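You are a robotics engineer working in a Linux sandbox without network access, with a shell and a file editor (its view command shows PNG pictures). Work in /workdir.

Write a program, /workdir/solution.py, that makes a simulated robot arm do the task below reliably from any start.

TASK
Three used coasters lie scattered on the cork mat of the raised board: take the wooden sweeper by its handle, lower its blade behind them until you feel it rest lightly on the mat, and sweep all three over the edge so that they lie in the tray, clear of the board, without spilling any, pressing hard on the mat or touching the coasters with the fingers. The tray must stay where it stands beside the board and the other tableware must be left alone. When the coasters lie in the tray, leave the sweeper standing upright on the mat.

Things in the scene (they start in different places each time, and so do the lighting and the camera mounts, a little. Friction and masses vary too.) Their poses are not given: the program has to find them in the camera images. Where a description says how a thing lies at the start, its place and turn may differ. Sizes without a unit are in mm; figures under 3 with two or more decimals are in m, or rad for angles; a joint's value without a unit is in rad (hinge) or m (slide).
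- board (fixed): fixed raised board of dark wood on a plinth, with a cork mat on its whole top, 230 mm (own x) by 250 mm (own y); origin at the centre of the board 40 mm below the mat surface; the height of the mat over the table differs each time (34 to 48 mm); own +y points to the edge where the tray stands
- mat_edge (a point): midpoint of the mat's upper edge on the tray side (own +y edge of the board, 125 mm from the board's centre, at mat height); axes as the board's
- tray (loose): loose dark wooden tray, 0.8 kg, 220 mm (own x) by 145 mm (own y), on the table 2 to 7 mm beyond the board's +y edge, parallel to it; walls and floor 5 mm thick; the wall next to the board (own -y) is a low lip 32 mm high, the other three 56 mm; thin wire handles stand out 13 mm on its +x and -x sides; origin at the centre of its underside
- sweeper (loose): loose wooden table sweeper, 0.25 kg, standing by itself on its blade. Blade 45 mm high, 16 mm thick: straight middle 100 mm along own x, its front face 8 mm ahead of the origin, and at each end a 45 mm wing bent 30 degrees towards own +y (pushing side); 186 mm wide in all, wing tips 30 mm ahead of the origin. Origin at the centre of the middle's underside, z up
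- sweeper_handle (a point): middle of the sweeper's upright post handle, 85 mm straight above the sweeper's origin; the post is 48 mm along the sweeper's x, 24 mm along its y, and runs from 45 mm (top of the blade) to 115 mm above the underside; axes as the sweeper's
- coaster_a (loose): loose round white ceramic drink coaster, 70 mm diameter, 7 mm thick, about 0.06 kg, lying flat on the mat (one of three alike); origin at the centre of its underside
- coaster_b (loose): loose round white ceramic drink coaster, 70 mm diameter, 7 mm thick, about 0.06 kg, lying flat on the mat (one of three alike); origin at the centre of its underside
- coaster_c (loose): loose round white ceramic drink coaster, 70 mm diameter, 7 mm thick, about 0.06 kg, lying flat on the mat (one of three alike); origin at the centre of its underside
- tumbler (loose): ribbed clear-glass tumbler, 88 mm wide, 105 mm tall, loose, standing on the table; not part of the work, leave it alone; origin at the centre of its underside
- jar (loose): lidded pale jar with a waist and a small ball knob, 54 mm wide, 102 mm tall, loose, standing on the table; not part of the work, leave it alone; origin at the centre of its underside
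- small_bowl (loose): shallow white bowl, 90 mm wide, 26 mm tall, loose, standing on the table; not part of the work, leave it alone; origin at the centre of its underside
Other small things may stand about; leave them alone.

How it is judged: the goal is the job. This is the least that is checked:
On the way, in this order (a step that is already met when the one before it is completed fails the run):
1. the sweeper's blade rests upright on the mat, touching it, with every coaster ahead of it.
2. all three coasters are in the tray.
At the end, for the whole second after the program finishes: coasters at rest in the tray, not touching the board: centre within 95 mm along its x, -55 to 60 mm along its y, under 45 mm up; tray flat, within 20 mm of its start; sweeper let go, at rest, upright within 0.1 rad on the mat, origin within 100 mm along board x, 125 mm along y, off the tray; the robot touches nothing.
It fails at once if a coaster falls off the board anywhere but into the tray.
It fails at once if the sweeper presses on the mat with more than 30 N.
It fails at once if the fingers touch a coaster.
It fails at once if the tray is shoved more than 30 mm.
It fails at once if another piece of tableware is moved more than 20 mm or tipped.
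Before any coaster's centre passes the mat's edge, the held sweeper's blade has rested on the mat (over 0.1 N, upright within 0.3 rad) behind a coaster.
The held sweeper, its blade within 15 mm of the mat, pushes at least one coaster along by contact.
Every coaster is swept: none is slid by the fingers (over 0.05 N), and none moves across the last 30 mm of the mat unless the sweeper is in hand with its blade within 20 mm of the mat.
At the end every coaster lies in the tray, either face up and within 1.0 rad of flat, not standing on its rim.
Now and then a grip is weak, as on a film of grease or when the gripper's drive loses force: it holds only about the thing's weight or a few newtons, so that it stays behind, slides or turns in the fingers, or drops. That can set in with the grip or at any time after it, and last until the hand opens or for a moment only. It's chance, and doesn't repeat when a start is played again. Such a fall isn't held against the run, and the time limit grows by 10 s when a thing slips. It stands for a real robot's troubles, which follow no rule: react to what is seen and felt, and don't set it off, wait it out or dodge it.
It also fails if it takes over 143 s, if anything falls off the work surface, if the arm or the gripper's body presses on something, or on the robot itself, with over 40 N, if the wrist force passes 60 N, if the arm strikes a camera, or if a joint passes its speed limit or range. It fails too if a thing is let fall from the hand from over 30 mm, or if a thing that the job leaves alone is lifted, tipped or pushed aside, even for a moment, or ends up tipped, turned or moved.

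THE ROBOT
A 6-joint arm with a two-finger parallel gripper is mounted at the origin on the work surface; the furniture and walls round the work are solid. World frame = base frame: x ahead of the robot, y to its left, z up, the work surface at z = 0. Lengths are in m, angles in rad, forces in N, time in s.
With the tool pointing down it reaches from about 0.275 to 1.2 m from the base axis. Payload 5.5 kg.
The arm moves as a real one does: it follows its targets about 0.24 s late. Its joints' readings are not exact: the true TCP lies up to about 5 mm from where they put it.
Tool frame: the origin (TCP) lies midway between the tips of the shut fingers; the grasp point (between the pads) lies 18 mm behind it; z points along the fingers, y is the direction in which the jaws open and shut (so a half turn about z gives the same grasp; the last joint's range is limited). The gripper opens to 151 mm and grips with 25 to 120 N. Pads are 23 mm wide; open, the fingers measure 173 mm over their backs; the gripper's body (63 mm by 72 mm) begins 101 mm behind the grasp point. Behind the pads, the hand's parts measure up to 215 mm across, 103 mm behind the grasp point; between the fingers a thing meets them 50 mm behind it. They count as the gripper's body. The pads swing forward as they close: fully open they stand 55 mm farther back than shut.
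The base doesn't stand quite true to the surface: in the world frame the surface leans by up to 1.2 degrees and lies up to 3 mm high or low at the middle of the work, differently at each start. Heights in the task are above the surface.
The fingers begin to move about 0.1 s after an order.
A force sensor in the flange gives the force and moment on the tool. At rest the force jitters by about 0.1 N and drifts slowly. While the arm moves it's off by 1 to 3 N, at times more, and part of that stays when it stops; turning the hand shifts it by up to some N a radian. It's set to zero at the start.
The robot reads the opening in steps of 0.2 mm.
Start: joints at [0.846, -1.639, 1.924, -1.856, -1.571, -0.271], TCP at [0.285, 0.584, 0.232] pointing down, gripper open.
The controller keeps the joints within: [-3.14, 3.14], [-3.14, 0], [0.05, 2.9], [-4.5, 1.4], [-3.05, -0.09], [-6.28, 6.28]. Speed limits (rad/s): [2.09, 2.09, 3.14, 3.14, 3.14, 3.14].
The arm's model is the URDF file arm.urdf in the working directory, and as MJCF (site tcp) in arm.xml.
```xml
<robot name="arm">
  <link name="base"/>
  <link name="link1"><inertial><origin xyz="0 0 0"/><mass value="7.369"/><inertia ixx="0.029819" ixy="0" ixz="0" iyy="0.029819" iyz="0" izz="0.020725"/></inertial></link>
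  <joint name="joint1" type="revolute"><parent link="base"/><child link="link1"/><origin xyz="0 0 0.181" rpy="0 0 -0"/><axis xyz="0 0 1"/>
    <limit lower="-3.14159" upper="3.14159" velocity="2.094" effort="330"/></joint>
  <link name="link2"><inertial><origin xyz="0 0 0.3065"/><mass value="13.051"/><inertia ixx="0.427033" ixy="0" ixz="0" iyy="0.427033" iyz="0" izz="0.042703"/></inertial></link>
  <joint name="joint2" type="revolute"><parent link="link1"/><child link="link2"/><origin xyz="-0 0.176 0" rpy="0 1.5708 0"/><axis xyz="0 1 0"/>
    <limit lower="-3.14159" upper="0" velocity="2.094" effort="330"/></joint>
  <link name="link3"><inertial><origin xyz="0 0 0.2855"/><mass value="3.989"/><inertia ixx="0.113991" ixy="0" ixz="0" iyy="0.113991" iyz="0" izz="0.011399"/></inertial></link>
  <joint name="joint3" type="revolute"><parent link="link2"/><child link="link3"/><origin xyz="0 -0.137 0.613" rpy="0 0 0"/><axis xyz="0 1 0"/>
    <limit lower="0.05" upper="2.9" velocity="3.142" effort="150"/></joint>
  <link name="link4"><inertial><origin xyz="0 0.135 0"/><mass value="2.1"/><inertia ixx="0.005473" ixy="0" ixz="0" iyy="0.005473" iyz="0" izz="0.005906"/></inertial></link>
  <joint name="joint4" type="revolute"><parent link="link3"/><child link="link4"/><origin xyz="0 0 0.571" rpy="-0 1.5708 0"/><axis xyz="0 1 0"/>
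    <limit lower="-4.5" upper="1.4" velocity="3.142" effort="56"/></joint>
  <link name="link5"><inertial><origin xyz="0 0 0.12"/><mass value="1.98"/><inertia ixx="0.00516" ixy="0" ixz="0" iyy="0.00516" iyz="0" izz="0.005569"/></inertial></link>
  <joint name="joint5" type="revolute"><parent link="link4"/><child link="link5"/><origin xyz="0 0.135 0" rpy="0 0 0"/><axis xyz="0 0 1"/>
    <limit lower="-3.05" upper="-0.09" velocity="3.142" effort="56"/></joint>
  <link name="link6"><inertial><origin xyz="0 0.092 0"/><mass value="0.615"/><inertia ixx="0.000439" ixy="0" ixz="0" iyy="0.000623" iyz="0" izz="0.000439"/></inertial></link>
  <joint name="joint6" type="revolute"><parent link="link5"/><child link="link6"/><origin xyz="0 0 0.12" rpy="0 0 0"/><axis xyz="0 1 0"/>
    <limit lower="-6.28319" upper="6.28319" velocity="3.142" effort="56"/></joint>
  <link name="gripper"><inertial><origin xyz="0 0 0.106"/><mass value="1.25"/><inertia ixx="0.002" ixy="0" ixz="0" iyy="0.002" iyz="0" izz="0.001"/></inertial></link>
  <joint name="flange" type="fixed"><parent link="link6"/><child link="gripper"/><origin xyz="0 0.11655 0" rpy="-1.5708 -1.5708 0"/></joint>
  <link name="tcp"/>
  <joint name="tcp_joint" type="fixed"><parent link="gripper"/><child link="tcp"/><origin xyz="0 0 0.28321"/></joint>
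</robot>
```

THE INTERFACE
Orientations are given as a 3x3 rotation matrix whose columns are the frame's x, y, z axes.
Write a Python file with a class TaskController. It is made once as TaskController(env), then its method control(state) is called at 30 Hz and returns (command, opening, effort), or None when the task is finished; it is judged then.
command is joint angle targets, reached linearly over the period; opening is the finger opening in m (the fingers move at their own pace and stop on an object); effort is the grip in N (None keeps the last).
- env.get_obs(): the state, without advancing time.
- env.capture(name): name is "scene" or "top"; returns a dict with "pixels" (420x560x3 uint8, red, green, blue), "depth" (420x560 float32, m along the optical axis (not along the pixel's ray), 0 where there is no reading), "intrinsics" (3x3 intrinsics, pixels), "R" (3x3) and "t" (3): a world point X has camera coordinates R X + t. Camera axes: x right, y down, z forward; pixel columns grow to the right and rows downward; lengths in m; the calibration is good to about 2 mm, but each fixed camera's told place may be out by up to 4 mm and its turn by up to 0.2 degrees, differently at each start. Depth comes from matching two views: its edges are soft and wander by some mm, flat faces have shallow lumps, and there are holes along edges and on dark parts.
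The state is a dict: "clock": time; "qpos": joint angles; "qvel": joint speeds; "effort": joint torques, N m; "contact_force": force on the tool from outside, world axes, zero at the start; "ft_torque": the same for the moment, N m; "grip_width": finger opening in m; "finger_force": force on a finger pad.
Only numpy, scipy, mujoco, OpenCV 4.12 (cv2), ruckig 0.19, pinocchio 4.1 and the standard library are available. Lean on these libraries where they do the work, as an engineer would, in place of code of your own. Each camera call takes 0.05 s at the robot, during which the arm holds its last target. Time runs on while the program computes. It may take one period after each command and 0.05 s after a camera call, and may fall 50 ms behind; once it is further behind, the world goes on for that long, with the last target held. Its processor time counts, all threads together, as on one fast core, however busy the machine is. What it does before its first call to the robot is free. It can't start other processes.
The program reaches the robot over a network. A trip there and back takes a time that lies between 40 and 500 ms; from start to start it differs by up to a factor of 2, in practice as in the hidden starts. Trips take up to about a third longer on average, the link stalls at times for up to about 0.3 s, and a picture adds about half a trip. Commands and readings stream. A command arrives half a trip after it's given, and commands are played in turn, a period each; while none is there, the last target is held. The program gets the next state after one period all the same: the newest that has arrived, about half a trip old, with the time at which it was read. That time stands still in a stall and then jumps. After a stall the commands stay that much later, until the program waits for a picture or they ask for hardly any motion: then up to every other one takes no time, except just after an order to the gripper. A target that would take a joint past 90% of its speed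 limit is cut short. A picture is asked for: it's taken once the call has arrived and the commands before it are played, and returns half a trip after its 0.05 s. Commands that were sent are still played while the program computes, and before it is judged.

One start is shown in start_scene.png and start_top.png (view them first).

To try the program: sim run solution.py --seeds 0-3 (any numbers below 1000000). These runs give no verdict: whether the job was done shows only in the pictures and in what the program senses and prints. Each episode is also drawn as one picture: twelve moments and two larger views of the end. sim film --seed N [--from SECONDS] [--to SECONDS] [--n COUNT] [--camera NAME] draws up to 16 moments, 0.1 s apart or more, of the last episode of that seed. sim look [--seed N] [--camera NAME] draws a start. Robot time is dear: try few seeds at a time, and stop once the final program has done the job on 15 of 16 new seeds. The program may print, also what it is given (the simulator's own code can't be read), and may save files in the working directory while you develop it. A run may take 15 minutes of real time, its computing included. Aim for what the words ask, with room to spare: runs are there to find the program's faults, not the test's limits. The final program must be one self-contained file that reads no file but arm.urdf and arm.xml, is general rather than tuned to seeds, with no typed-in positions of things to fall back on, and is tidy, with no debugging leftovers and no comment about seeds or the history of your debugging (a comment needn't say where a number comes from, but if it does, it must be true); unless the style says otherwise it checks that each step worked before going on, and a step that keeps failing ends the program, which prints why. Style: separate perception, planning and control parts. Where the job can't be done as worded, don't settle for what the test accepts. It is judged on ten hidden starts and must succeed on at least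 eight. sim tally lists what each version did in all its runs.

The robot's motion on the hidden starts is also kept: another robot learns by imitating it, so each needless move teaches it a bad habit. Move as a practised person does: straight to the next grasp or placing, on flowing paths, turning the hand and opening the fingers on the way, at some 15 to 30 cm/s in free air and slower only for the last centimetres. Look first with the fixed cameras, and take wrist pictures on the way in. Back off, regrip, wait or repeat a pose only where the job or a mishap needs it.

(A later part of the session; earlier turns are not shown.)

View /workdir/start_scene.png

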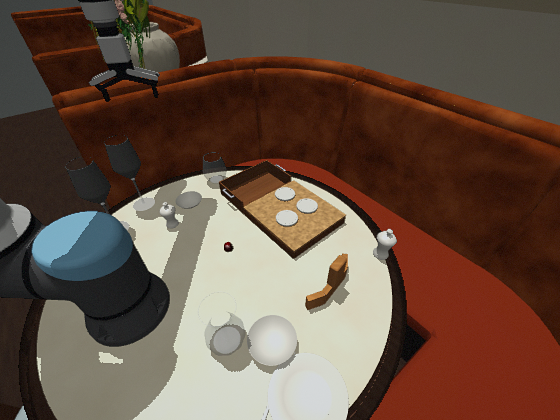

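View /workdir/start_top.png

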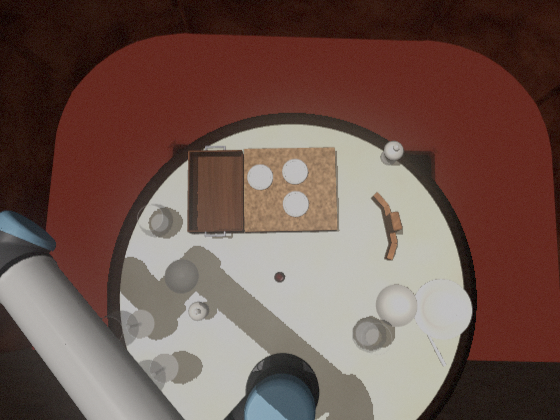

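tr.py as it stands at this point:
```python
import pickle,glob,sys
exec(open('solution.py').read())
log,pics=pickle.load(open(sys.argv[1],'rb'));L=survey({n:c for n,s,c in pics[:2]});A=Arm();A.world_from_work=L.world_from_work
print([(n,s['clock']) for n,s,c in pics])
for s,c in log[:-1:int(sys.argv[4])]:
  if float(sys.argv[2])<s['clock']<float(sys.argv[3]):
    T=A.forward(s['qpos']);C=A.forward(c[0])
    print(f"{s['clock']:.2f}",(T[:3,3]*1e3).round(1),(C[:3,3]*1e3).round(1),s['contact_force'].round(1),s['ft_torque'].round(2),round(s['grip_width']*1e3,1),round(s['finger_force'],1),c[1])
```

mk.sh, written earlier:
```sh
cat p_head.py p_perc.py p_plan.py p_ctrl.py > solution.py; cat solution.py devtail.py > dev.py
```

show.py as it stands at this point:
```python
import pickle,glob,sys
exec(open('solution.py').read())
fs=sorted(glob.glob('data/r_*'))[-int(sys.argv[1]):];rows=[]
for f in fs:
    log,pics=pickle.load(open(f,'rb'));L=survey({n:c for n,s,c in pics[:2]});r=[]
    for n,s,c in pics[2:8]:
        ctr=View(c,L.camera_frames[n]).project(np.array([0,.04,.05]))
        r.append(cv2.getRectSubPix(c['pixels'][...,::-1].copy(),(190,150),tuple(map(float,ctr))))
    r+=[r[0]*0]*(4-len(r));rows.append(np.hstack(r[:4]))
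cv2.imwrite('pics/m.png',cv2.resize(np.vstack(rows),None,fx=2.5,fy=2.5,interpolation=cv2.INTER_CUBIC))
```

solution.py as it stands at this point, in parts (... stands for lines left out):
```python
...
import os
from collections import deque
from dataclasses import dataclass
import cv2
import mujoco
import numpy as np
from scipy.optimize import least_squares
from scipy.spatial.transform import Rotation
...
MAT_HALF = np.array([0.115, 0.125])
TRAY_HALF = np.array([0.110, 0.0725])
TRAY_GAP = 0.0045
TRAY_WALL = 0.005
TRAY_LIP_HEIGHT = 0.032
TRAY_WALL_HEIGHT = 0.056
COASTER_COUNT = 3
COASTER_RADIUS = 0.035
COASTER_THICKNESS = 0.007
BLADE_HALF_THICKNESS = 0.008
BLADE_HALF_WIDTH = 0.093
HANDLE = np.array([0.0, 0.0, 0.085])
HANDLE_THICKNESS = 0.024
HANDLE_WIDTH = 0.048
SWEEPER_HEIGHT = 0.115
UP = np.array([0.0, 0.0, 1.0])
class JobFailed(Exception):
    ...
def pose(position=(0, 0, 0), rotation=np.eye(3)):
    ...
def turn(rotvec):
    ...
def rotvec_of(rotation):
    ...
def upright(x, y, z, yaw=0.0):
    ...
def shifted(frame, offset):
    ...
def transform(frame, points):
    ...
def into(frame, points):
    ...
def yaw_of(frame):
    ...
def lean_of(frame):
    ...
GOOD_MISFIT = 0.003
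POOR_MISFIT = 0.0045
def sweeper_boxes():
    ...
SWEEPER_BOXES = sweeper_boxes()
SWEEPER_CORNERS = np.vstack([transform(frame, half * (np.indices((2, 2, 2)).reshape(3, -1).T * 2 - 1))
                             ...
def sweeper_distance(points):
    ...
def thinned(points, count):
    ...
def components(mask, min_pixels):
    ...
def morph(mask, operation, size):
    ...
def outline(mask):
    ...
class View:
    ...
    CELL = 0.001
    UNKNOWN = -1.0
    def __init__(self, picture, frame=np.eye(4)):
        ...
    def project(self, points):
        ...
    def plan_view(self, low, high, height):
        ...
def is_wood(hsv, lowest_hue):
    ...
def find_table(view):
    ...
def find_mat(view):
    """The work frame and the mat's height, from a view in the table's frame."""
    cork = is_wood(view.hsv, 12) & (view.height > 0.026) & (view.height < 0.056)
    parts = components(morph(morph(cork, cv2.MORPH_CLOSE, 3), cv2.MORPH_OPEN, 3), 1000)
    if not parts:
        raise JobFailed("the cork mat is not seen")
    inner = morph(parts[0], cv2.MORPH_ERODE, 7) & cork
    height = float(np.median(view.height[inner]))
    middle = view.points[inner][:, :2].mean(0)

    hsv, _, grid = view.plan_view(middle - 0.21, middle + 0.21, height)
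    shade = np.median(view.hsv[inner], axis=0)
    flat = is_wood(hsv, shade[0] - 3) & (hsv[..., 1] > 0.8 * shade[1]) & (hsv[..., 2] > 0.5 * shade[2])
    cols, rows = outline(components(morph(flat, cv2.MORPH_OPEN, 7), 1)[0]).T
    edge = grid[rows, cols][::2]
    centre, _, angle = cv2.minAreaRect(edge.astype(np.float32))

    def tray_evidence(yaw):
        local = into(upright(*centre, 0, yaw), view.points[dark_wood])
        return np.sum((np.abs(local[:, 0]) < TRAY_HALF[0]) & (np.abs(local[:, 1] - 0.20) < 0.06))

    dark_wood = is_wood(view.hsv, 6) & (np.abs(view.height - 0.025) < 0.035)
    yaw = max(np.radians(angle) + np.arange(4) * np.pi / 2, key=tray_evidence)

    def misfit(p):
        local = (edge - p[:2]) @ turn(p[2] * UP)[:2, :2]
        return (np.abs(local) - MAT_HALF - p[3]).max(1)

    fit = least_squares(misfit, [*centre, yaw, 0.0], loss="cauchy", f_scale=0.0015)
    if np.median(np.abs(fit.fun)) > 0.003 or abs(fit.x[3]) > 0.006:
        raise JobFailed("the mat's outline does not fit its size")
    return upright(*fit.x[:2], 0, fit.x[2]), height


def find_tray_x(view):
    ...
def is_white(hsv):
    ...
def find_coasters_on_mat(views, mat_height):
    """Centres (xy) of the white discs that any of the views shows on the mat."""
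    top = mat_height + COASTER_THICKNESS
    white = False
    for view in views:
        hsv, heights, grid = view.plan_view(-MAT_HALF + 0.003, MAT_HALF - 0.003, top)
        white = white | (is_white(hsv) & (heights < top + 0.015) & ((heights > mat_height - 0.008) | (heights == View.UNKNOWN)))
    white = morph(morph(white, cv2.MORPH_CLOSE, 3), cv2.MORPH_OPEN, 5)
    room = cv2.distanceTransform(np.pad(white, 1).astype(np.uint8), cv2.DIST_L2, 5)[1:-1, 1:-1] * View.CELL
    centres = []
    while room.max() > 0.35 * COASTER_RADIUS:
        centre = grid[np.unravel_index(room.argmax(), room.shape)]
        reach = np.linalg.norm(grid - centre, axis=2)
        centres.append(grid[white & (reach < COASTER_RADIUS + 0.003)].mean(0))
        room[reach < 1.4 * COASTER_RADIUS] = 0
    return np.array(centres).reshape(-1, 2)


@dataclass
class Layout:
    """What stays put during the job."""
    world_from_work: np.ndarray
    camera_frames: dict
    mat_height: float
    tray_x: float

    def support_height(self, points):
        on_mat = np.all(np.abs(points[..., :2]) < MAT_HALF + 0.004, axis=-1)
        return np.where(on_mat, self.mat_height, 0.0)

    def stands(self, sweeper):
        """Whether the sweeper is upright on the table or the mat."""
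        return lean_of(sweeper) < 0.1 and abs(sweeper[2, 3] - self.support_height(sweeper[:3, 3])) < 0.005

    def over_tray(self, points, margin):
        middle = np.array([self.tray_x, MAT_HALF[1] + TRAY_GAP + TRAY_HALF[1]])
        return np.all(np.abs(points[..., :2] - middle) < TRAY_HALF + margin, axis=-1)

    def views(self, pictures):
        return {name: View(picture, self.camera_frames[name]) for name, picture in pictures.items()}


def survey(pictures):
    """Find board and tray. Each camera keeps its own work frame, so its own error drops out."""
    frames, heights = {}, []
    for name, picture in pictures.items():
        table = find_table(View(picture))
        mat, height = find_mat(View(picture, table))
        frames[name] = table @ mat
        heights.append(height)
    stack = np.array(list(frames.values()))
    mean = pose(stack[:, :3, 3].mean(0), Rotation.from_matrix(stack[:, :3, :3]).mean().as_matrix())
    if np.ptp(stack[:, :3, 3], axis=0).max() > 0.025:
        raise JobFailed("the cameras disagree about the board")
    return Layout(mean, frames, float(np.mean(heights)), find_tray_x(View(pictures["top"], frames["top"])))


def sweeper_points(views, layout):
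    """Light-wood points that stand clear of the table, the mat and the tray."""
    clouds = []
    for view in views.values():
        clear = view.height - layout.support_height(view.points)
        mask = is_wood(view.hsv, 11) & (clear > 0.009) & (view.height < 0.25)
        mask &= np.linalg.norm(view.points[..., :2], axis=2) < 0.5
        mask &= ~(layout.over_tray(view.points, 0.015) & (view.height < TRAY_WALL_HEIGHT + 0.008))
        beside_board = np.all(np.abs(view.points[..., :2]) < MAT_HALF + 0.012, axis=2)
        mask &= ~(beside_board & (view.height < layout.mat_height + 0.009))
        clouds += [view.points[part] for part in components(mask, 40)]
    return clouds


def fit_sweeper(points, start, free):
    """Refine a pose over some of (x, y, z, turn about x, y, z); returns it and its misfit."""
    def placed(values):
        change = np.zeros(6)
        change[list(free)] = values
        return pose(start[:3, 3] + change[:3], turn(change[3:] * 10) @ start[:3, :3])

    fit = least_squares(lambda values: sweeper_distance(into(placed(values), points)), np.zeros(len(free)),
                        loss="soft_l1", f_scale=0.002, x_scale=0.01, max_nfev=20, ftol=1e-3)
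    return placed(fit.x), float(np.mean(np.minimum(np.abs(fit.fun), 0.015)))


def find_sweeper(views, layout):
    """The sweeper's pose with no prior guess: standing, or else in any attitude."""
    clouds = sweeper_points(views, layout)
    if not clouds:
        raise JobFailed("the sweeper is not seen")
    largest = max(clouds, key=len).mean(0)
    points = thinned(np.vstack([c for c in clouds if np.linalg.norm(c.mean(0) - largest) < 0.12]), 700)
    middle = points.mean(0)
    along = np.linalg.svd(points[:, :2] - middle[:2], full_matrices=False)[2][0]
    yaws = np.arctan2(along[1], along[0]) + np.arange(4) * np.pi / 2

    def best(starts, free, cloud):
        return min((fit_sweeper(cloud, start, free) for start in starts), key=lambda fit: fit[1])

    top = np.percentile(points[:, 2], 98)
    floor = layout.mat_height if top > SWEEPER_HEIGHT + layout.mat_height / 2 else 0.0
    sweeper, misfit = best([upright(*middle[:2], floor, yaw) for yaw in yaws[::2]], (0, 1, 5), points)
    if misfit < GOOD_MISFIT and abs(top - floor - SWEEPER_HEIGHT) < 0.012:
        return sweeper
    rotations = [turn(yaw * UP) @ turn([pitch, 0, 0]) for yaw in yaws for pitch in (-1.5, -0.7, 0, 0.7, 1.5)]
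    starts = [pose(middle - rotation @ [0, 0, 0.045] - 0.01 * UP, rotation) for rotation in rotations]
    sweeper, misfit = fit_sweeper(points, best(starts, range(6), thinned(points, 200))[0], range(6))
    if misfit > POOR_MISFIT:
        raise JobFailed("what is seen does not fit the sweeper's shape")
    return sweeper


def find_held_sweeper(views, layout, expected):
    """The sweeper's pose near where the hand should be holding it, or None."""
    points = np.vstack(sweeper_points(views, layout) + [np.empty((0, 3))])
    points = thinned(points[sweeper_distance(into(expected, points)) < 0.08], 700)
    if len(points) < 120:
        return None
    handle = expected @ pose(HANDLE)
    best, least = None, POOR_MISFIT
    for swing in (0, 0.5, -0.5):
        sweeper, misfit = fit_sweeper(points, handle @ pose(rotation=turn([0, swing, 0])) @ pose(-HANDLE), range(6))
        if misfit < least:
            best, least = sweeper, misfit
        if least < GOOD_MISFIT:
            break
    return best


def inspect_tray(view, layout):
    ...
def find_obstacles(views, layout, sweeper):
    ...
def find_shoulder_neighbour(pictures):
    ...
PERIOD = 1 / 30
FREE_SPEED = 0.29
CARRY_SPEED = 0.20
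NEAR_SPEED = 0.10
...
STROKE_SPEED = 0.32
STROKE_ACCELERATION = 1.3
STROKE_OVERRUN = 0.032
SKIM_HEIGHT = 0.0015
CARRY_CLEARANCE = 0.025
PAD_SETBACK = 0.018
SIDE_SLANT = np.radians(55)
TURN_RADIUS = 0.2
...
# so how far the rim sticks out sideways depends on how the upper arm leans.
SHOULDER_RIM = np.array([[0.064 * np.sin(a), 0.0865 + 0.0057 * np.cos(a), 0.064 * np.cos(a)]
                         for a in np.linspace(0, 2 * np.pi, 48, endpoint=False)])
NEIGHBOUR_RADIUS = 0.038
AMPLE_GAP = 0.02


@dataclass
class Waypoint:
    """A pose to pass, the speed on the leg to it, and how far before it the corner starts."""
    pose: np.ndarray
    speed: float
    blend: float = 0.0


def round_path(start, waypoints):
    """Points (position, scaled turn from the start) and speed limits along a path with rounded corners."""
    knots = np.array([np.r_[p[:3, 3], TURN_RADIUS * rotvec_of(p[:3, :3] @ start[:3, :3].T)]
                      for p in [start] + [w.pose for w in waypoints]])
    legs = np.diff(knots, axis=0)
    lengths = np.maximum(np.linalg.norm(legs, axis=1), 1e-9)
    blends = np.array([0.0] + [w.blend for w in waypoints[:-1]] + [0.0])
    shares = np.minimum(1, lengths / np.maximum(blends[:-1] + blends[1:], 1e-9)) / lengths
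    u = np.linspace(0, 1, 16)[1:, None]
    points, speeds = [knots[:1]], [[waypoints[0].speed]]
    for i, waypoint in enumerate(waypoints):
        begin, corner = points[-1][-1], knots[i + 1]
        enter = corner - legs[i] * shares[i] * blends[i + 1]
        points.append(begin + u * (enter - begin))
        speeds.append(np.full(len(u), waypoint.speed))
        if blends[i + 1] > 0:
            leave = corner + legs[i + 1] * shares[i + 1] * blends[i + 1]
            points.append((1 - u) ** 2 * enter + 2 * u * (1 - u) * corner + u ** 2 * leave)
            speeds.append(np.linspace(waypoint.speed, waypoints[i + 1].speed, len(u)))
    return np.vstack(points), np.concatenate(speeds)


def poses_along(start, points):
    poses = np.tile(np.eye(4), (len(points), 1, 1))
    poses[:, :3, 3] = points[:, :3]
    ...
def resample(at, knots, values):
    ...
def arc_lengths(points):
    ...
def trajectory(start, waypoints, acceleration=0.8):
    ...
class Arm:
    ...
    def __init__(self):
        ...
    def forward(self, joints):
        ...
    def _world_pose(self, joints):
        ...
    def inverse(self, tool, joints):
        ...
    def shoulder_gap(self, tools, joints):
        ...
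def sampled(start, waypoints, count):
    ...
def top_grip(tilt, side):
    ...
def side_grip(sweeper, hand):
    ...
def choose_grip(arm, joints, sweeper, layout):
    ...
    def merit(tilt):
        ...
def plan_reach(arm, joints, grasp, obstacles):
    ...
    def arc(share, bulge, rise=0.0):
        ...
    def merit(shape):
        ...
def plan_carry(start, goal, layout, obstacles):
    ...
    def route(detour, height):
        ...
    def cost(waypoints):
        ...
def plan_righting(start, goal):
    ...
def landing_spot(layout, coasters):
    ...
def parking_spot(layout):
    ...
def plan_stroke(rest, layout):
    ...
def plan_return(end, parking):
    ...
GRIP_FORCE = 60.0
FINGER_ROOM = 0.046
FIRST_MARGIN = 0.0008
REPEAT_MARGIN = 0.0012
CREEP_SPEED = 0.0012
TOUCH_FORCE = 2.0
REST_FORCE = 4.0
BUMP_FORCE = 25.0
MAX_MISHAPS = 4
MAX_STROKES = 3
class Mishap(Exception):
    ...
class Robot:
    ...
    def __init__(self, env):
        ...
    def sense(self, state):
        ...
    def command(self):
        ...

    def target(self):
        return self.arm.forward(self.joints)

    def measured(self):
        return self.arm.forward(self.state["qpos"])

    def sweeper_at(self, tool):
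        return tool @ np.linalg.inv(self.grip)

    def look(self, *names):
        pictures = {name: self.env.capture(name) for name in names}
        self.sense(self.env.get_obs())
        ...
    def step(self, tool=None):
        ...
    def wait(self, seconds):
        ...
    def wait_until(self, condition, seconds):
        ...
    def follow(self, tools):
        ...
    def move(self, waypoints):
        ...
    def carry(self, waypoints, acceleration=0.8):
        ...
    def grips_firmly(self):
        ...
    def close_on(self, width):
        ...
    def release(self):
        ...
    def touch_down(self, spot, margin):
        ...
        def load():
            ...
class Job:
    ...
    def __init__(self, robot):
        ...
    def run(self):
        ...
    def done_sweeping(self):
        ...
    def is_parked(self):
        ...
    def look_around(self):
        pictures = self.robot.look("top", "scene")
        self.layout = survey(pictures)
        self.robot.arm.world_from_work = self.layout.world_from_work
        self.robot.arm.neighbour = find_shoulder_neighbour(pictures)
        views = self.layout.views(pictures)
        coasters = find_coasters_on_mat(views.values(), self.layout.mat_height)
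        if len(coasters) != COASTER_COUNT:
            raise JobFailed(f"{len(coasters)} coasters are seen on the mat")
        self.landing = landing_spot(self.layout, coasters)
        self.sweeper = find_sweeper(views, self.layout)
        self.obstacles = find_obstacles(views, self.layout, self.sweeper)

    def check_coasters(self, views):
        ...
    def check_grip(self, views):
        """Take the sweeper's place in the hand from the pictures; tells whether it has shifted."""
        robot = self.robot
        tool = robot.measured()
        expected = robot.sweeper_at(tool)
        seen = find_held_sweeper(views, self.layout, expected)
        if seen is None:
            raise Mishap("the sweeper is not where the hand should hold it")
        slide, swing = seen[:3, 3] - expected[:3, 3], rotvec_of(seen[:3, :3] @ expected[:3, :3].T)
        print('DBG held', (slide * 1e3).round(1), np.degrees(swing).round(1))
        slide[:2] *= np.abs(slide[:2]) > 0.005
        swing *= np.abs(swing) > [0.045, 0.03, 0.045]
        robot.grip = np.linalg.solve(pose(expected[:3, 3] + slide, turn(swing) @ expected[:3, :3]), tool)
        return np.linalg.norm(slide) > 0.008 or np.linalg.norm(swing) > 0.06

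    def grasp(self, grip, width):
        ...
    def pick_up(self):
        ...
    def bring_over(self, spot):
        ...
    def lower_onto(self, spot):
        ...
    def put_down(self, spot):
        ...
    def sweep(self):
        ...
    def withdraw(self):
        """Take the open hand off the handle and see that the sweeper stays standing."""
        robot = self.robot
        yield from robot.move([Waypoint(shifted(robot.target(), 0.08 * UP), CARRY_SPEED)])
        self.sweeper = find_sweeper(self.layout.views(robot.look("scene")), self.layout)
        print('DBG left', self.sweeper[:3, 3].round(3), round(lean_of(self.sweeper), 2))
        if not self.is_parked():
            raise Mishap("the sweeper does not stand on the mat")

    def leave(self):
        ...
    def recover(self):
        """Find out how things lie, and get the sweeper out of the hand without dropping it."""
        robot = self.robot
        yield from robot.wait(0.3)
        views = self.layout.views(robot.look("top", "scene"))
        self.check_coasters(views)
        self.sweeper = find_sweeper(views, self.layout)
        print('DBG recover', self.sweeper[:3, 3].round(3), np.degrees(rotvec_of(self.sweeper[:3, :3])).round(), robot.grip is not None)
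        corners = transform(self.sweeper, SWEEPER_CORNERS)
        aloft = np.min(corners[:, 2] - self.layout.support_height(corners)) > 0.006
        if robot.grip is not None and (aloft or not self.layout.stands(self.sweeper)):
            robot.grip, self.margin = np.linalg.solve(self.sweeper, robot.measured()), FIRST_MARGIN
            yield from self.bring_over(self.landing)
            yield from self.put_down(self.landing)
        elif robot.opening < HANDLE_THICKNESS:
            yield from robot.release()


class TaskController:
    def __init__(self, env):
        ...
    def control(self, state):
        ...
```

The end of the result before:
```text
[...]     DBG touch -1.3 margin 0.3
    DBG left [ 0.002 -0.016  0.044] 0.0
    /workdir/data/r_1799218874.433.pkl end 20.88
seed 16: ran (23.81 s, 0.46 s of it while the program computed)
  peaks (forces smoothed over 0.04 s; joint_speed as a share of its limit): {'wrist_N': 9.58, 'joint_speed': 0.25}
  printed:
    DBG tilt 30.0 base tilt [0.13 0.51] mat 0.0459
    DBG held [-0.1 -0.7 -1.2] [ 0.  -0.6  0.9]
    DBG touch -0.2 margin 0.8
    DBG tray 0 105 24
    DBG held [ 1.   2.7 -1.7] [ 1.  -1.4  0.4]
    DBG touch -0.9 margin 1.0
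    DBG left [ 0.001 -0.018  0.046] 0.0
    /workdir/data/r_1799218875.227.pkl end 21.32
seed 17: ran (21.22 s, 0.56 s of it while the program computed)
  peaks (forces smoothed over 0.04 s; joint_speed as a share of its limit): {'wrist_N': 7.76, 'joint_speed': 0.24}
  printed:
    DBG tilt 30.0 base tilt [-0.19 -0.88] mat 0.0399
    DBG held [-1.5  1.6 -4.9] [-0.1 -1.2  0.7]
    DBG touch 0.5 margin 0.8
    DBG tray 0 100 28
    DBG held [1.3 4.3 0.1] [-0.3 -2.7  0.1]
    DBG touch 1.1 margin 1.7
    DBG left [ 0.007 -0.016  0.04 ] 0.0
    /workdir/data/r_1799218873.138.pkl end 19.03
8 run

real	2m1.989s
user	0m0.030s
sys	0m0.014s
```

```bash
cd /workdir; cat > t8.py <<'E'
import pickle,glob,sys
exec(open('solution.py').read())
rows=[]
for f,idx in(('data/r_1799218816.900.pkl',(2,4,5)),('data/r_1799218827.361.pkl',(2,4,5)),('data/r_1799218873.138.pkl',(2,4,5))):
    log,pics=pickle.load(open(f,'rb'));P={n:c for n,s,c in pics[:2]};L=survey(P)
    for i in idx[1:]:
        n,s,c=pics[i];v=L.views({n:c})[n];clear=v.height-L.support_height(v.points)
        m=is_wood(v.hsv,11)&(clear>.009)&(v.height<.25)
        im=c['pixels'][...,::-1].copy();o=im.copy();o[m]=(0,255,0)
        cm=lambda x:cv2.applyColorMap(np.clip(x,0,255).astype('u1'),cv2.COLORMAP_TURBO)
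        ctr=v.project(np.array([0,0,.08]))
        rows.append(np.hstack([cv2.getRectSubPix(x,(120,80),tuple(map(float,ctr.round()+.5))) for x in(im,o,cm((v.hsv[...,0]-8.)*16),cm(v.hsv[...,1]),cm(v.height*1500))]))
cv2.imwrite('pics/m.png',cv2.resize(np.vstack(rows),None,fx=3.2,fy=3.2,interpolation=cv2.INTER_NEAREST))
E
python3 t8.py
```

View /workdir/pics/m.png

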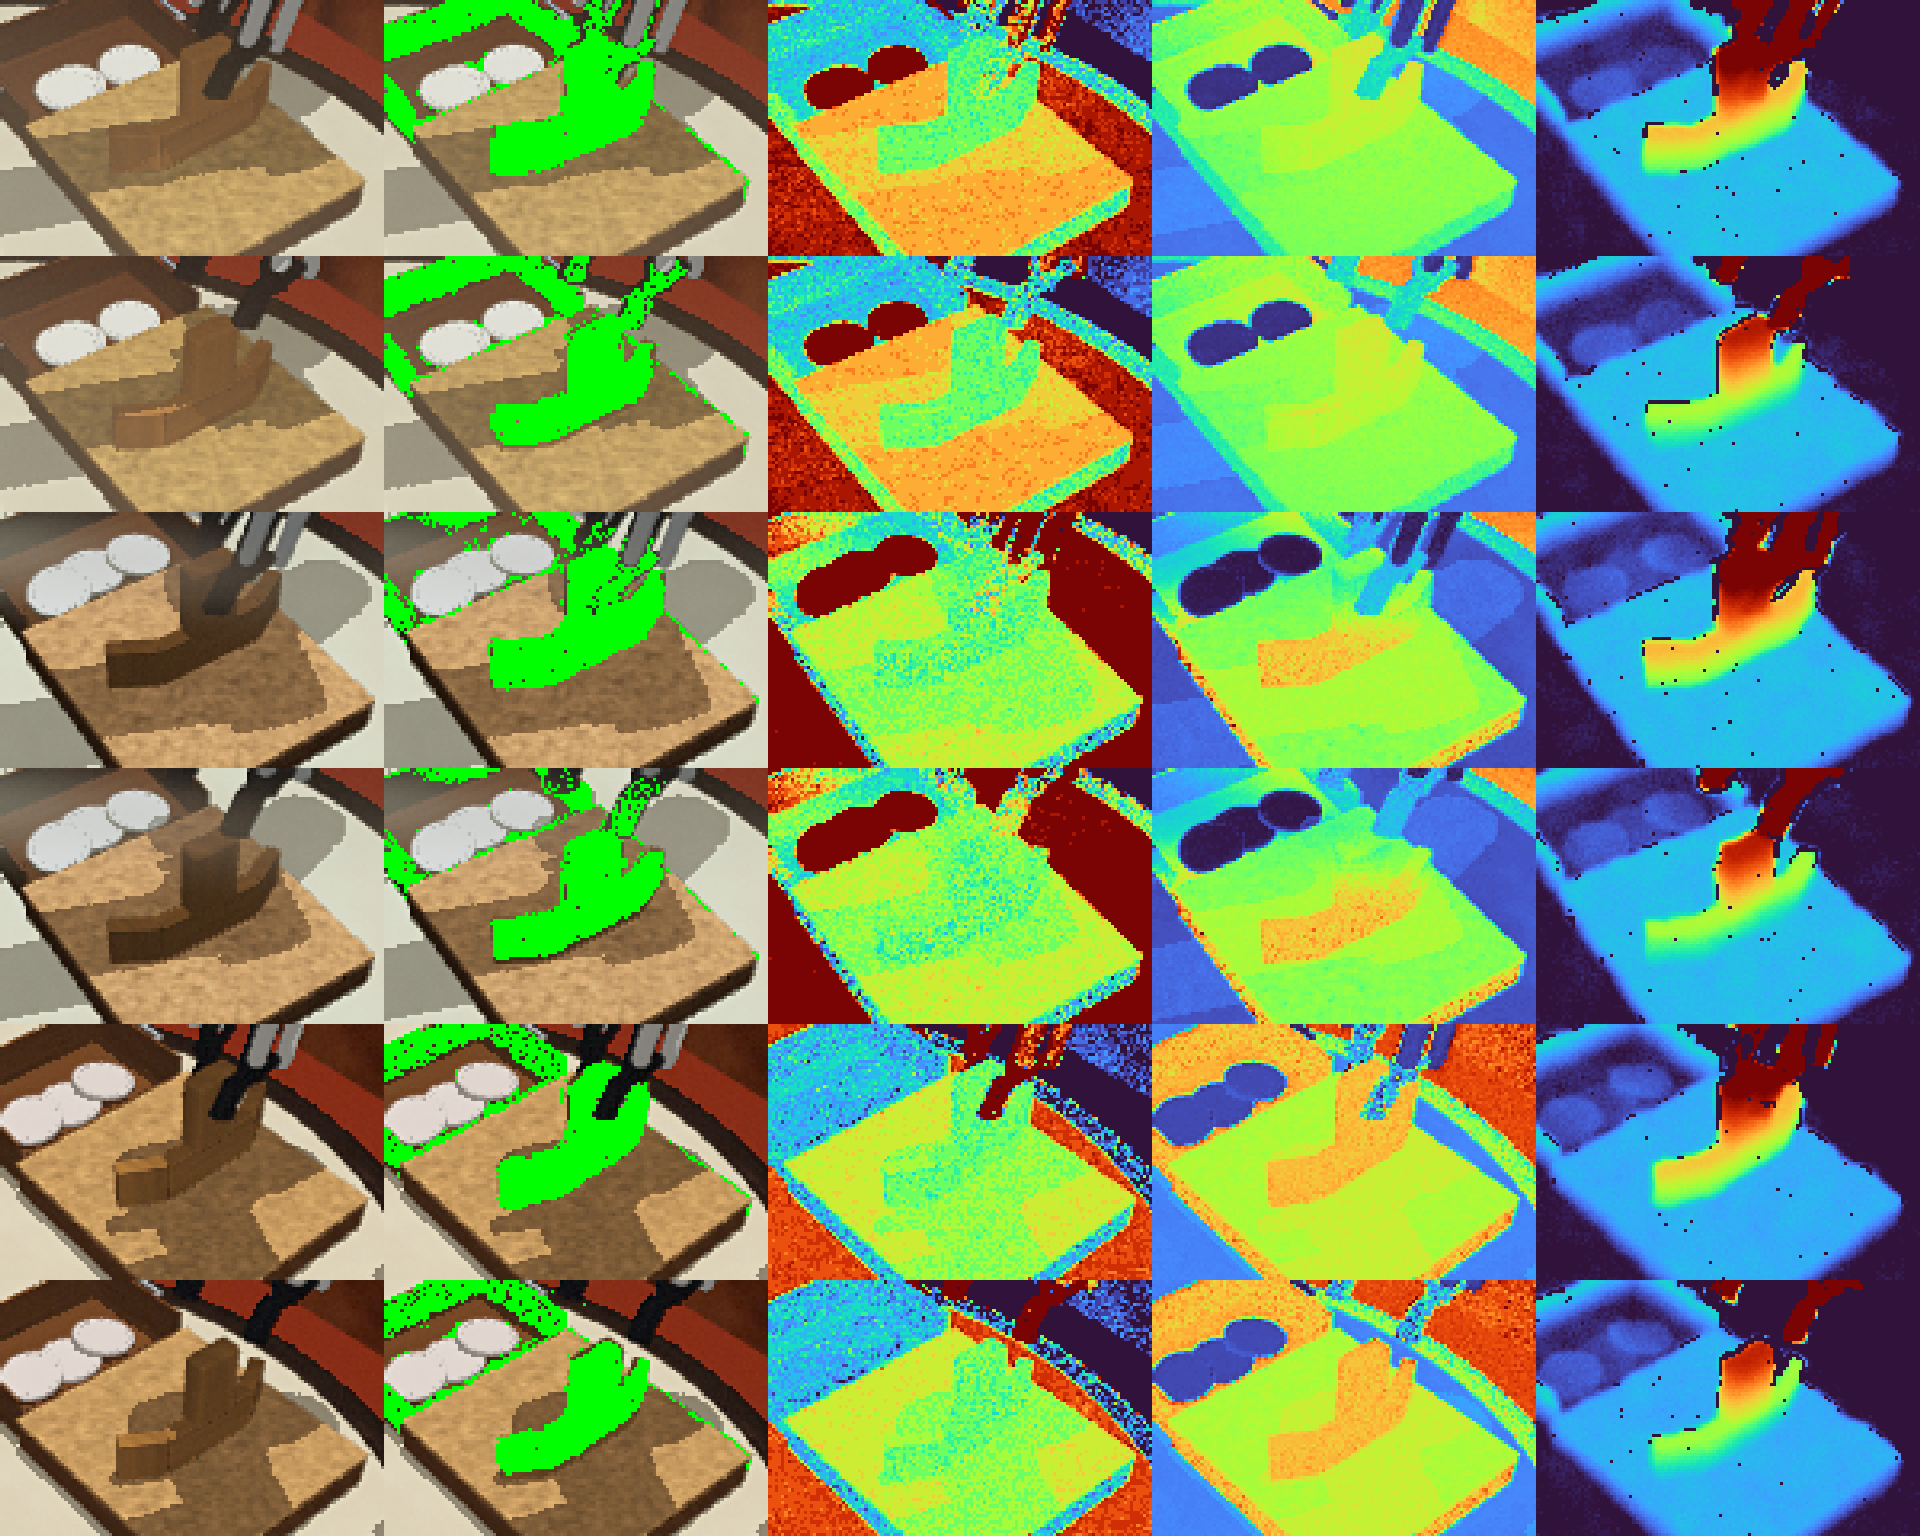

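```bash
cd /workdir; python3 - <<'E'
s=open('p_perc.py').read()
s=s.replace('''    """The work frame and the mat's height, from a view in the table's frame."""''','''    """The work frame, the mat's height and its colour saturation, from a view in the table's frame."""''')
s=s.replace("fit.x[2]), height\n","fit.x[2]), height, shade[1]\n")
s=s.replace("    camera_frames: dict\n","    camera_frames: dict\n    cork_saturations: dict\n")
s=s.replace("frames, heights = {}, []","frames, saturations, heights = {}, {}, []").replace("mat, height = find_mat","mat, height, saturations[name] = find_mat")
s=s.replace("    return Layout(mean, frames, float(np.mean(heights)), find_tray_x(View(pictures[\"top\"], frames[\"top\"])))","    tray_x = find_tray_x(View(pictures[\"top\"], frames[\"top\"]))\n    return Layout(mean, frames, saturations, float(np.mean(heights)), tray_x)")
a=s.index('def sweeper_points');b=s.index('def fit_sweeper')
s=s[:a]+'''@dataclass
class Hand:
    """Where the hand is while a picture is taken."""
    tool: np.ndarray
    width: float

    def covers(self, points):
        x, y, z = np.moveaxis(into(self.tool, points), -1, 0)
        fingers = (np.abs(x) < 0.02) & (np.abs(y) > self.width / 2 + 0.002) & (z < 0.006)
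        return (fingers | ((np.abs(x) < 0.045) & (z < -0.065))) & (np.abs(y) < self.width / 2 + 0.02 - 0.6 * z)


def sweeper_points(views, layout, hand):
    """Clouds of light-wood points that stand clear of the table, the mat, the tray and the hand."""
    clouds = []
    for name, view in views.items():
        mask = is_wood(view.hsv, 11) & (view.hsv[..., 1] > 0.72 * layout.cork_saturations[name])
        mask &= (view.height > 0.009) & (view.height < 0.3)
        points = view.points[mask]
        beside_board = np.all(np.abs(points[:, :2]) < MAT_HALF + 0.012, axis=1)
        mask[mask] = ((np.linalg.norm(points[:, :2], axis=1) < 0.55) & ~hand.covers(points)
                      & ~(beside_board & (points[:, 2] < layout.mat_height + 0.009))
                      & ~(layout.over_tray(points, 0.015) & (points[:, 2] < TRAY_WALL_HEIGHT + 0.008)))
        clouds += [view.points[part] for part in components(mask, 40)]
    return clouds


'''+s[b:]
s=s.replace("def find_sweeper(views, layout)","def find_sweeper(views, layout, hand)").replace("def find_held_sweeper(views, layout, expected)","def find_held_sweeper(views, layout, hand, expected)").replace("sweeper_points(views, layout)","sweeper_points(views, layout, hand)")
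s=s.replace('loss="soft_l1", f_scale=0.002','loss="cauchy" if robust else "soft_l1", f_scale=0.003 if robust else 0.002') if 0 else s
open('p_perc.py','w').write(s)
s=open('p_ctrl.py').read()
s=s.replace("    def sweeper_at(",'''    def hand(self):
        return Hand(self.measured(), self.state["grip_width"])

    def sweeper_at(''')
s=s.replace("find_sweeper(views, self.layout)","find_sweeper(views, self.layout, self.robot.hand())").replace("find_held_sweeper(views, self.layout, ","find_held_sweeper(views, self.layout, robot.hand(), ").replace('robot.look("scene")), self.layout)','robot.look("scene")), self.layout, robot.hand())')
open('p_ctrl.py','w').write(s)
E
sh mk.sh; cat > t7.py <<'E'
import pickle,glob,sys
exec(open('solution.py').read())
for f in sorted(glob.glob('data/r_*'))[1:]:
    log,pics=pickle.load(open(f,'rb'));P={n:c for n,s,c in pics[:2]};L=survey(P);A=Arm();A.world_from_work=L.world_from_work
    H=lambda s:Hand(A.forward(s['qpos']),s['grip_width'])
    V=L.views(P);S=find_sweeper(V,L,H(pics[0][1]));print(f)
    k=next(i for i,(s,c) in enumerate(log) if c[1]==0);G=np.linalg.solve(S,A.forward(log[k][1][0]))
    sc=[p for p in pics[2:] if p[0]=='scene']
    for n,s,c in sc[:2]:
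        V=L.views({n:c});exp=A.forward(s['qpos'])@np.linalg.inv(G)
        k=next(i for i,(s2,c2) in enumerate(log) if s2['clock']>s['clock']+1 and s2['contact_force'][2]>s['contact_force'][2]+2.5)
        t=(A.forward(log[k][0]['qpos'])@np.linalg.inv(G))[2,3]-L.mat_height
        pts=np.vstack(sweeper_points(V,L,H(s)));pts=pts[sweeper_distance(into(exp,pts))<.08]
        o=[]
        for fr in(range(6),(0,1,2,4)):
            X,e=fit_sweeper(pts,exp,fr);o+=[((X-exp)[:3,3]*1e3+[0,0,t*1e3]).round(1),np.degrees(rotvec_of(X[:3,:3]@exp[:3,:3].T)).round(1),round(e*1e3,1)]
        print('  ',round(t*1e3,1),*o)
    n,s,c=sc[2];X=find_sweeper(L.views({n:c}),L,H(s));print('     end',X[:3,3].round(3),round(lean_of(X),2),round(L.mat_height,3))
E
python3 t7.py; python3 tr.py data/r_1799218873.138.pkl 6 14.5 3
```

```text
data/r_1799218471.152.pkl
   1.9 [-2.5 -1.2 -2.2] [-0.2  0.6  0. ] 2.1 [-2.6 -1.  -2.3] [-0.   0.7  0. ] 2.1
   2.4 [-1.5  4.6 -2. ] [ 0.2 -0.4 -0. ] 2.3 [-1.5  4.4 -2. ] [ 0.  -0.4  0. ] 2.3
     end [ 0.007 -0.019  0.039] 0.0 0.039
data/r_1799218474.470.pkl
   1.7 [-1.9 -1.1 -0.2] [-1.6  0.5 -0.6] 2.0 [-1.3  0.2 -0.2] [0.  0.3 0. ] 2.1
   1.3 [-1.4  7.2 -1.3] [-0.   0.2 -0.5] 2.6 [-0.9  7.3 -1.3] [0.  0.1 0. ] 2.6
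     end [ 0.001 -0.016  0.036] 0.0 0.036
data/r_1799218474.672.pkl
   1.3 [-0.2 -1.5 -1.9] [-0.2 -0.  -0.4] 2.3 [ 0.2 -1.3 -1.9] [ 0.  -0.1  0. ] 2.3
   2.0 [ 0.5  4.5 -2. ] [-0.3  0.5 -0.5] 2.3 [ 1.   4.8 -2. ] [ 0.   0.3 -0. ] 2.3
     end [ 0.    -0.019  0.042] 0.0 0.042
data/r_1799218475.107.pkl
   0.4 [-1.8 -2.2 -0.9] [-1.4 -0.5  0.1] 2.0 [-2.1 -1.3 -1.1] [ 0.  -0.3 -0. ] 2.0
   0.7 [ 0.4  6.3 -2.2] [ 0.7 -1.2  1.4] 2.0 [-1.1  5.6 -2.3] [ 0.  -0.7 -0. ] 2.1
     end [ 0.004 -0.017  0.034] 0.0 0.034
data/r_1799218816.900.pkl
   1.4 [ 0.3  2.1 -1. ] [ 0.5 -0.6 -0.1] 1.8 [ 0.4  1.8 -1. ] [-0.  -0.6  0. ] 1.8
   2.0 [ 0.6  5.1 -0.6] [ 0.6 -0.9 -0.6] 2.1 [ 1.1  4.9 -0.6] [-0. -1.  0.] 2.1
     end [ 0.003 -0.021  0.043] 0.0 0.043
data/r_1799218818.369.pkl
   1.2 [-4.  -1.  -1.2] [-0.2 -1.  -0.1] 1.9 [-3.9 -0.9 -1.2] [-0. -1. -0.] 1.9
   1.9 [-2.6  2.2 -1.3] [ 0.4 -0.  -0.4] 2.1 [-2.1  2.  -1.3] [-0.  -0.3 -0. ] 2.2
     end [ 0.005 -0.018  0.035] 0.0 0.035
data/r_1799218822.376.pkl
   1.7 [ 0.1 -1.  -1.6] [-0.  -0.7  0.7] 1.9 [-0.5 -1.2 -1.6] [ 0.  -0.5 -0. ] 1.9
   2.6 [ 1.2  3.2 -1. ] [ 1.  -0.9 -0.3] 2.3 [ 1.6  2.6 -0.9] [ 0. -1.  0.] 2.3
     end [ 0.009 -0.017  0.042] 0.0 0.042
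data/r_1799218827.361.pkl
   1.5 [ 1.3 -1.8 -1.6] [-0.7 -0.3  0.1] 1.7 [ 1.1 -1.4 -1.6] [ 0.  -0.3 -0. ] 1.8
   3.8 [2.  2.8 0.5] [ 0.7 -0.7  0.6] 2.2 [1.4 2.2 0.5] [-0.  -0.5  0. ] 2.2
     end [ 0.006 -0.018  0.043] 0.0 0.043
data/r_1799218866.516.pkl
   1.3 [-2.8  2.9 -0.8] [-0.6  0.3 -0.1] 1.9 [-2.8  3.3 -0.8] [0.  0.3 0. ] 1.9
   2.0 [ 0.5  5.9 -0.8] [ 0.8 -0.8 -0.9] 2.4 [ 1.3  5.8 -0.5] [ 0.  -1.2 -0. ] 2.4
     end [ 0.001 -0.02   0.044] 0.0 0.044
data/r_1799218873.138.pkl
   5.3 [-1.6  1.6  0.3] [-0.1 -1.2  0.7] 1.7 [-2.4  1.5  0.1] [ 0.  -0.8  0. ] 1.7
   5.9 [1.2 4.3 1. ] [-0.2 -2.7  0. ] 2.4 [1.3 4.5 1. ] [ 0.  -2.7  0. ] 2.4
     end [ 0.007 -0.016  0.04 ] 0.0 0.04
data/r_1799218874.433.pkl
   0.8 [ 0.2 -1.1 -1. ] [-0.7 -0.7  0.7] 1.7 [-0.8 -0.8 -1.1] [ 0.  -0.3  0. ] 1.7
   1.4 [ 1.3  4.  -1.5] [ 0.7 -0.8  0.7] 2.4 [ 0.6  3.4 -1.5] [ 0.  -0.7  0. ] 2.4
     end [ 0.002 -0.016  0.044] 0.0 0.044
data/r_1799218875.227.pkl
   1.0 [-0.1 -0.8 -0.2] [-0.2 -0.5  1. ] 1.8 [-0.9 -1.  -0.3] [-0.  -0.3  0. ] 1.8
   1.9 [ 1.4  3.  -1. ] [ 1.3 -1.4  0.7] 2.7 [ 0.6  2.  -1. ] [-0.  -1.3  0. ] 2.7
     end [ 0.001 -0.018  0.046] 0.0 0.046
[('top', 0.4), ('scene', 0.9917), ('scene', 9.1167), ('top', 14.1667), ('scene', 14.7667), ('scene', 19.675)]
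6.12 [ -57.  -240.5   86.7] [ -57.3 -240.8   69.4] [ 0.7 -0.4  0. ] [ 0.29 -1.58  0.01] 69.9 0.0 0.0
6.25 [ -57.3 -240.6   76.7] [ -57.3 -240.8   69.4] [ 1.7 -0.9 -0.3] [ 0.32 -1.55  0.  ] 69.9 0.0 0.0
6.34 [ -57.3 -240.7   73.2] [ -57.3 -240.8   69.4] [ 1.7 -0.1 -0.3] [ 0.31 -1.53  0.02] 69.9 0.0 0.0
6.43 [ -57.3 -240.8   71.3] [ -57.3 -240.8   69.4] [ 1.3 -0.9 -0.1] [ 0.33 -1.51  0.01] 69.9 0.0 0.0
6.55 [ -57.3 -240.8   70.2] [ -57.3 -240.8   69.4] [ 1.3 -0.6 -0.6] [ 0.34 -1.5   0.02] 53.1 0.0 0.0
6.63 [ -57.3 -240.8   69.8] [ -57.3 -240.8   69.4] [ 1.5 -0.6  0.1] [ 0.32 -1.5   0.02] 39.6 0.0 0.0
6.72 [ -57.2 -240.9   69.7] [ -57.3 -240.8   69.4] [ 1.4 -3.4  1.5] [-0.39 -1.33  0.37] 25.1 0.5 0.0
6.85 [ -57.1 -241.    69.8] [ -57.3 -240.8   71.8] [1.1 0.3 6.8] [ 0.67 -0.17 -0.16] 22.4 59.4 0.0
6.93 [ -57.1 -241.    69.8] [ -57.3 -240.8   80.8] [1.2 0.2 7. ] [ 0.71 -0.06 -0.19] 22.4 59.4 0.0
7.04 [ -57.1 -241.    69.8] [ -57.3 -240.8   97.8] [1.1 0.3 7.1] [ 0.73 -0.   -0.2 ] 22.4 59.5 0.0
7.15 [ -57.1 -241.    69.8] [ -57.2 -240.   117.2] [0.8 0.7 7.4] [ 0.74  0.02 -0.21] 22.4 59.5 0.0
7.22 [ -57.1 -241.    69.8] [ -56.9 -231.7  130.4] [1.4 0.  6. ] [ 0.68 -0.22 -0.17] 22.4 59.5 0.0
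7.35 [ -57.3 -240.7   70.6] [ -56.1 -215.   134.3] [ 1.5 -0.2 -4. ] [ 0.46 -2.07  0.  ] 22.4 59.8 0.0
7.45 [ -57.5 -240.6   74.7] [ -54.4 -195.4  134.3] [ 1.5 -0.3 -4.2] [ 0.49 -2.09 -0.01] 22.4 59.8 0.0
7.54 [ -57.5 -240.6   82.3] [ -50.3 -176.1  134.3] [ 1.7  0.4 -4.8] [ 0.45 -2.1  -0.  ] 22.4 59.8 0.0
7.63 [ -57.3 -240.4   93.9] [ -43.7 -157.7  134.3] [ 1.6  0.1 -3.4] [ 0.37 -2.05  0.04] 22.4 59.8 0.0
7.73 [ -57.  -238.4  108.2] [ -34.5 -140.3  134.3] [ 0.4 -2.1 -3.3] [ 0.23 -1.93  0.11] 22.4 59.8 0.0
7.83 [ -56.5 -232.3  119.2] [ -23.1 -124.3  134.3] [ 1.9 -1.3 -3.5] [ 0.21 -1.87  0.12] 22.4 59.8 0.0
7.93 [ -55.7 -219.6  127. ] [ -11.9 -110.7  134.3] [ 1.3 -0.7 -2.1] [ 0.22 -1.88  0.08] 22.4 59.8 0.0
8.03 [ -54.  -204.   130.6] [  -5.4 -102.7  134.3] [ 1.8 -1.8 -3.1] [ 0.31 -1.9   0.03] 22.4 59.8 0.0
8.15 [ -49.9 -183.8  132.6] [  -3.5 -100.4  134.3] [ 3.3 -1.3 -6.6] [ 0.41 -3.16  0.  ] 22.2 65.4 0.0
8.23 [ -45.2 -169.1  133.2] [  -3.4 -100.2  134.3] [ 1.1 -1.5 -3.4] [ 0.29 -1.94 -0.02] 22.2 64.2 0.0
8.35 [ -36.  -149.1  133.6] [  -3.4 -100.2  134.3] [ 0.1 -0.8 -3.6] [ 0.27 -1.96 -0.02] 22.2 64.2 0.0
8.45 [ -26.4 -133.2  133.8] [  -3.4 -100.2  134.3] [ 0.1 -0.4 -4.1] [ 0.32 -2.1  -0.08] 22.2 64.2 0.0
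9.24 [  -3.6 -100.3  134.1] [  -3.4 -100.2  132.1] [ 1.9 -0.7 -2.8] [ 0.07 -2.03  0.01] 22.2 64.2 0.0
9.33 [  -3.5 -100.2  134.1] [  -3.4 -100.2  123.9] [ 1.4 -0.6 -3.2] [ 0.07 -2.03  0.01] 22.2 64.2 0.0
9.43 [  -3.5 -100.2  134.1] [  -3.4 -100.2  116.4] [ 1.4 -1.  -2.7] [ 0.07 -2.03  0.01] 22.2 64.2 0.0
9.53 [  -3.5 -100.2  134.1] [  -3.4 -100.2  115. ] [ 1.6 -1.2 -3.3] [ 0.07 -2.03  0.01] 22.2 64.2 0.0
9.66 [  -3.5 -100.2  134.1] [  -3.4 -100.2  114.9] [ 1.5 -0.7 -3.1] [ 0.08 -2.02  0.01] 22.2 64.2 0.0
9.75 [  -3.4 -100.2  133.4] [  -3.4 -100.2  114.8] [ 1.6 -0.5 -3.1] [ 0.09 -1.96  0.02] 22.2 64.2 0.0
9.84 [  -3.3 -100.2  130.5] [  -3.4 -100.2  114.7] [ 2.  -1.6 -1.4] [ 0.07 -1.98  0.01] 22.2 64.2 0.0
9.95 [  -3.4 -100.2  124.7] [  -3.4 -100.2  114.6] [ 1.1 -0.9 -2.4] [ 0.03 -2.08  0.01] 22.2 64.2 0.0
10.06 [  -3.5 -100.1  119.9] [  -3.4 -100.2  114.5] [ 1.4 -0.9 -3. ] [ 0.05 -2.08  0.03] 22.2 64.2 0.0
10.16 [  -3.5 -100.1  117.3] [  -3.4 -100.2  114.3] [ 1.6 -0.5 -3.1] [ 0.06 -2.07  0.01] 22.2 64.2 0.0
10.25 [  -3.5 -100.1  116. ] [  -3.4 -100.2  114.2] [ 1.8 -0.4 -3. ] [ 0.04 -2.05  0.01] 22.2 64.2 0.0
10.34 [  -3.5 -100.1  115.3] [  -3.4 -100.2  114.1] [ 1.6 -0.1 -2.7] [ 0.04 -2.05  0.02] 22.2 64.2 0.0
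10.44 [  -3.5 -100.2  114.9] [  -3.4 -100.2  114. ] [ 1.8 -0.7 -2.3] [ 0.04 -2.    0.01] 22.2 64.2 0.0
10.56 [  -3.4 -100.2  114.6] [  -3.4 -100.2  114.7] [ 2.1 -0.7 -1.4] [ 0.11 -1.8  -0.01] 22.2 64.5 0.0
10.66 [  -3.4 -100.2  114.5] [  -3.4 -100.2  114.7] [ 2.  -1.1 -0.5] [ 0.13 -1.68 -0.01] 22.2 64.6 0.0
10.75 [  -3.4 -100.2  114.4] [  -3.4 -100.2  114.7] [ 2.3 -0.9  0.1] [ 0.13 -1.6  -0.01] 22.2 64.7 0.0
10.85 [  -3.3 -100.2  114.3] [ -3.4 -98.9 115.2] [ 2.2 -0.9  0.3] [ 0.15 -1.51 -0.02] 22.2 64.8 0.0
10.94 [  -3.3 -100.3  114.2] [ -3.4 -88.4 116.2] [ 2.6 -1.1  0.9] [ 0.16 -1.44 -0.02] 22.2 64.9 0.0
11.04 [  -3.3 -100.3  114.3] [ -3.4 -64.7 116.2] [ 2.1 -0.8  0.2] [ 0.08 -1.44  0.03] 22.2 64.9 0.0
11.12 [  -3.4 -100.2  114.4] [ -3.4 -33.2 116.2] [ 1.9 -1.  -0.8] [ 0.03 -1.49  0.07] 22.2 64.6 0.0
11.24 [  -3.5 -100.2  114.5] [ -3.4  -1.2 116.2] [ 1.3 -1.3 -1.5] [-0.01 -1.57  0.09] 22.2 64.5 0.0
11.35 [ -3.5 -99.6 114.7] [ -3.4  30.8 116.2] [ 1.5 -2.  -2.5] [-0.1  -1.83  0.13] 22.2 64.4 0.0
11.46 [ -3.4 -95.5 115.2] [ -3.4  62.8 116.2] [ 2.  -3.1 -2.8] [-0.2  -2.02  0.18] 22.2 64.4 0.0
11.55 [ -3.2 -85.6 115.6] [ -3.4  94.8 116.2] [ 1.6 -2.5 -3. ] [-0.29 -2.01  0.23] 22.2 64.3 0.0
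11.62 [ -3.  -73.8 115.7] [ -3.4 125.8 116.2] [ 0.6 -3.6 -3.2] [-0.24 -2.02  0.22] 22.2 64.3 0.0
11.74 [ -2.5 -43.9 115.9] [ -3.4 147.5 116.2] [ 1.9 -2.3 -2.7] [ 0.01 -2.05  0.08] 22.2 64.3 0.0
11.85 [ -2.2 -14.5 115.9] [ -3.4 156.1 116.2] [ 2.4 -1.8 -2.6] [-0.21 -2.02  0.15] 22.2 64.3 0.0
11.95 [ -2.   14.3 115.9] [ -3.4 157.  116.2] [ 2.3 -1.1 -3.5] [-0.2  -2.04  0.17] 22.2 64.3 0.0
12.06 [ -1.8  47.1 115.9] [ -3.4 157.  116.2] [ 2.  -2.5 -2. ] [-0.11 -2.    0.12] 22.2 64.5 0.0
12.14 [ -1.7  72.9 115.9] [ -3.4 157.  118.6] [ 2.4 -0.9 -2.8] [-0.03 -1.98  0.06] 22.2 64.2 0.0
12.24 [ -1.8 102.2 115.9] [ -3.4 157.  127.5] [ 1.1  0.8 -3.3] [ 0.28 -1.97 -0.08] 22.2 64.4 0.0
12.35 [ -2.3 127.3 115.9] [ -3.4 153.5 138.6] [ 2.4  0.  -2.9] [ 0.4  -2.   -0.17] 22.2 64.4 0.0
12.46 [ -2.8 142.7 116. ] [ -3.4 140.6 141. ] [ 2.2  0.2 -3.5] [ 0.32 -1.99 -0.11] 22.2 64.4 0.0
12.53 [ -3.  148.1 116. ] [ -3.4 121.5 140.8] [ 1.6  0.2 -3.2] [ 0.26 -2.   -0.07] 22.2 64.4 0.0
12.65 [ -3.4 153.5 116.9] [ -3.4 101.5 140.6] [ 1.4 -1.3 -3.3] [ 0.16 -2.08 -0.03] 22.2 64.4 0.0
12.75 [ -3.6 155.4 120.4] [ -3.4  81.5 140.3] [ 2.  -0.3 -3.9] [ 0.13 -2.09 -0.02] 22.2 64.4 0.0
12.86 [ -3.5 154.8 127.8] [ -3.4  61.5 140.1] [ 2.8  0.9 -3.8] [ 0.28 -1.96 -0.07] 22.2 64.4 0.0
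12.94 [ -3.3 150.7 133. ] [ -3.4  41.5 139.9] [ 1.5  1.3 -2.9] [ 0.29 -1.96 -0.11] 22.2 64.4 0.0
13.03 [ -3.2 142.7 136.4] [ -3.4  21.5 139.7] [ 3.2  0.3 -2.2] [ 0.2  -1.96 -0.05] 22.2 64.4 0.0
13.12 [ -3.1 130.4 138.4] [ -3.4   1.9 139.5] [ 1.8  0.1 -2.4] [ 0.19 -1.99 -0.05] 22.2 64.4 0.0
13.25 [ -2.9 108.1 139.6] [ -3.4 -12.7 139.3] [ 1.4 -0.5 -2.4] [ 0.09 -2.01 -0.  ] 22.2 64.4 0.0
13.35 [ -2.9  89.5 139.8] [ -3.4 -19.  139.2] [ 1.8 -0.2 -3.5] [ 0.07 -2.    0.03] 22.2 64.4 0.0
13.42 [ -2.8  76.6 139.9] [ -3.4 -20.  139.2] [ 0.9 -0.1 -3.9] [ 0.07 -2.02  0.01] 22.2 64.4 0.0
13.55 [ -2.7  50.5 139.7] [ -3.3 -20.  139.2] [ 1.2 -0.4 -2.9] [ 0.07 -2.02  0.01] 22.2 64.4 0.0
```

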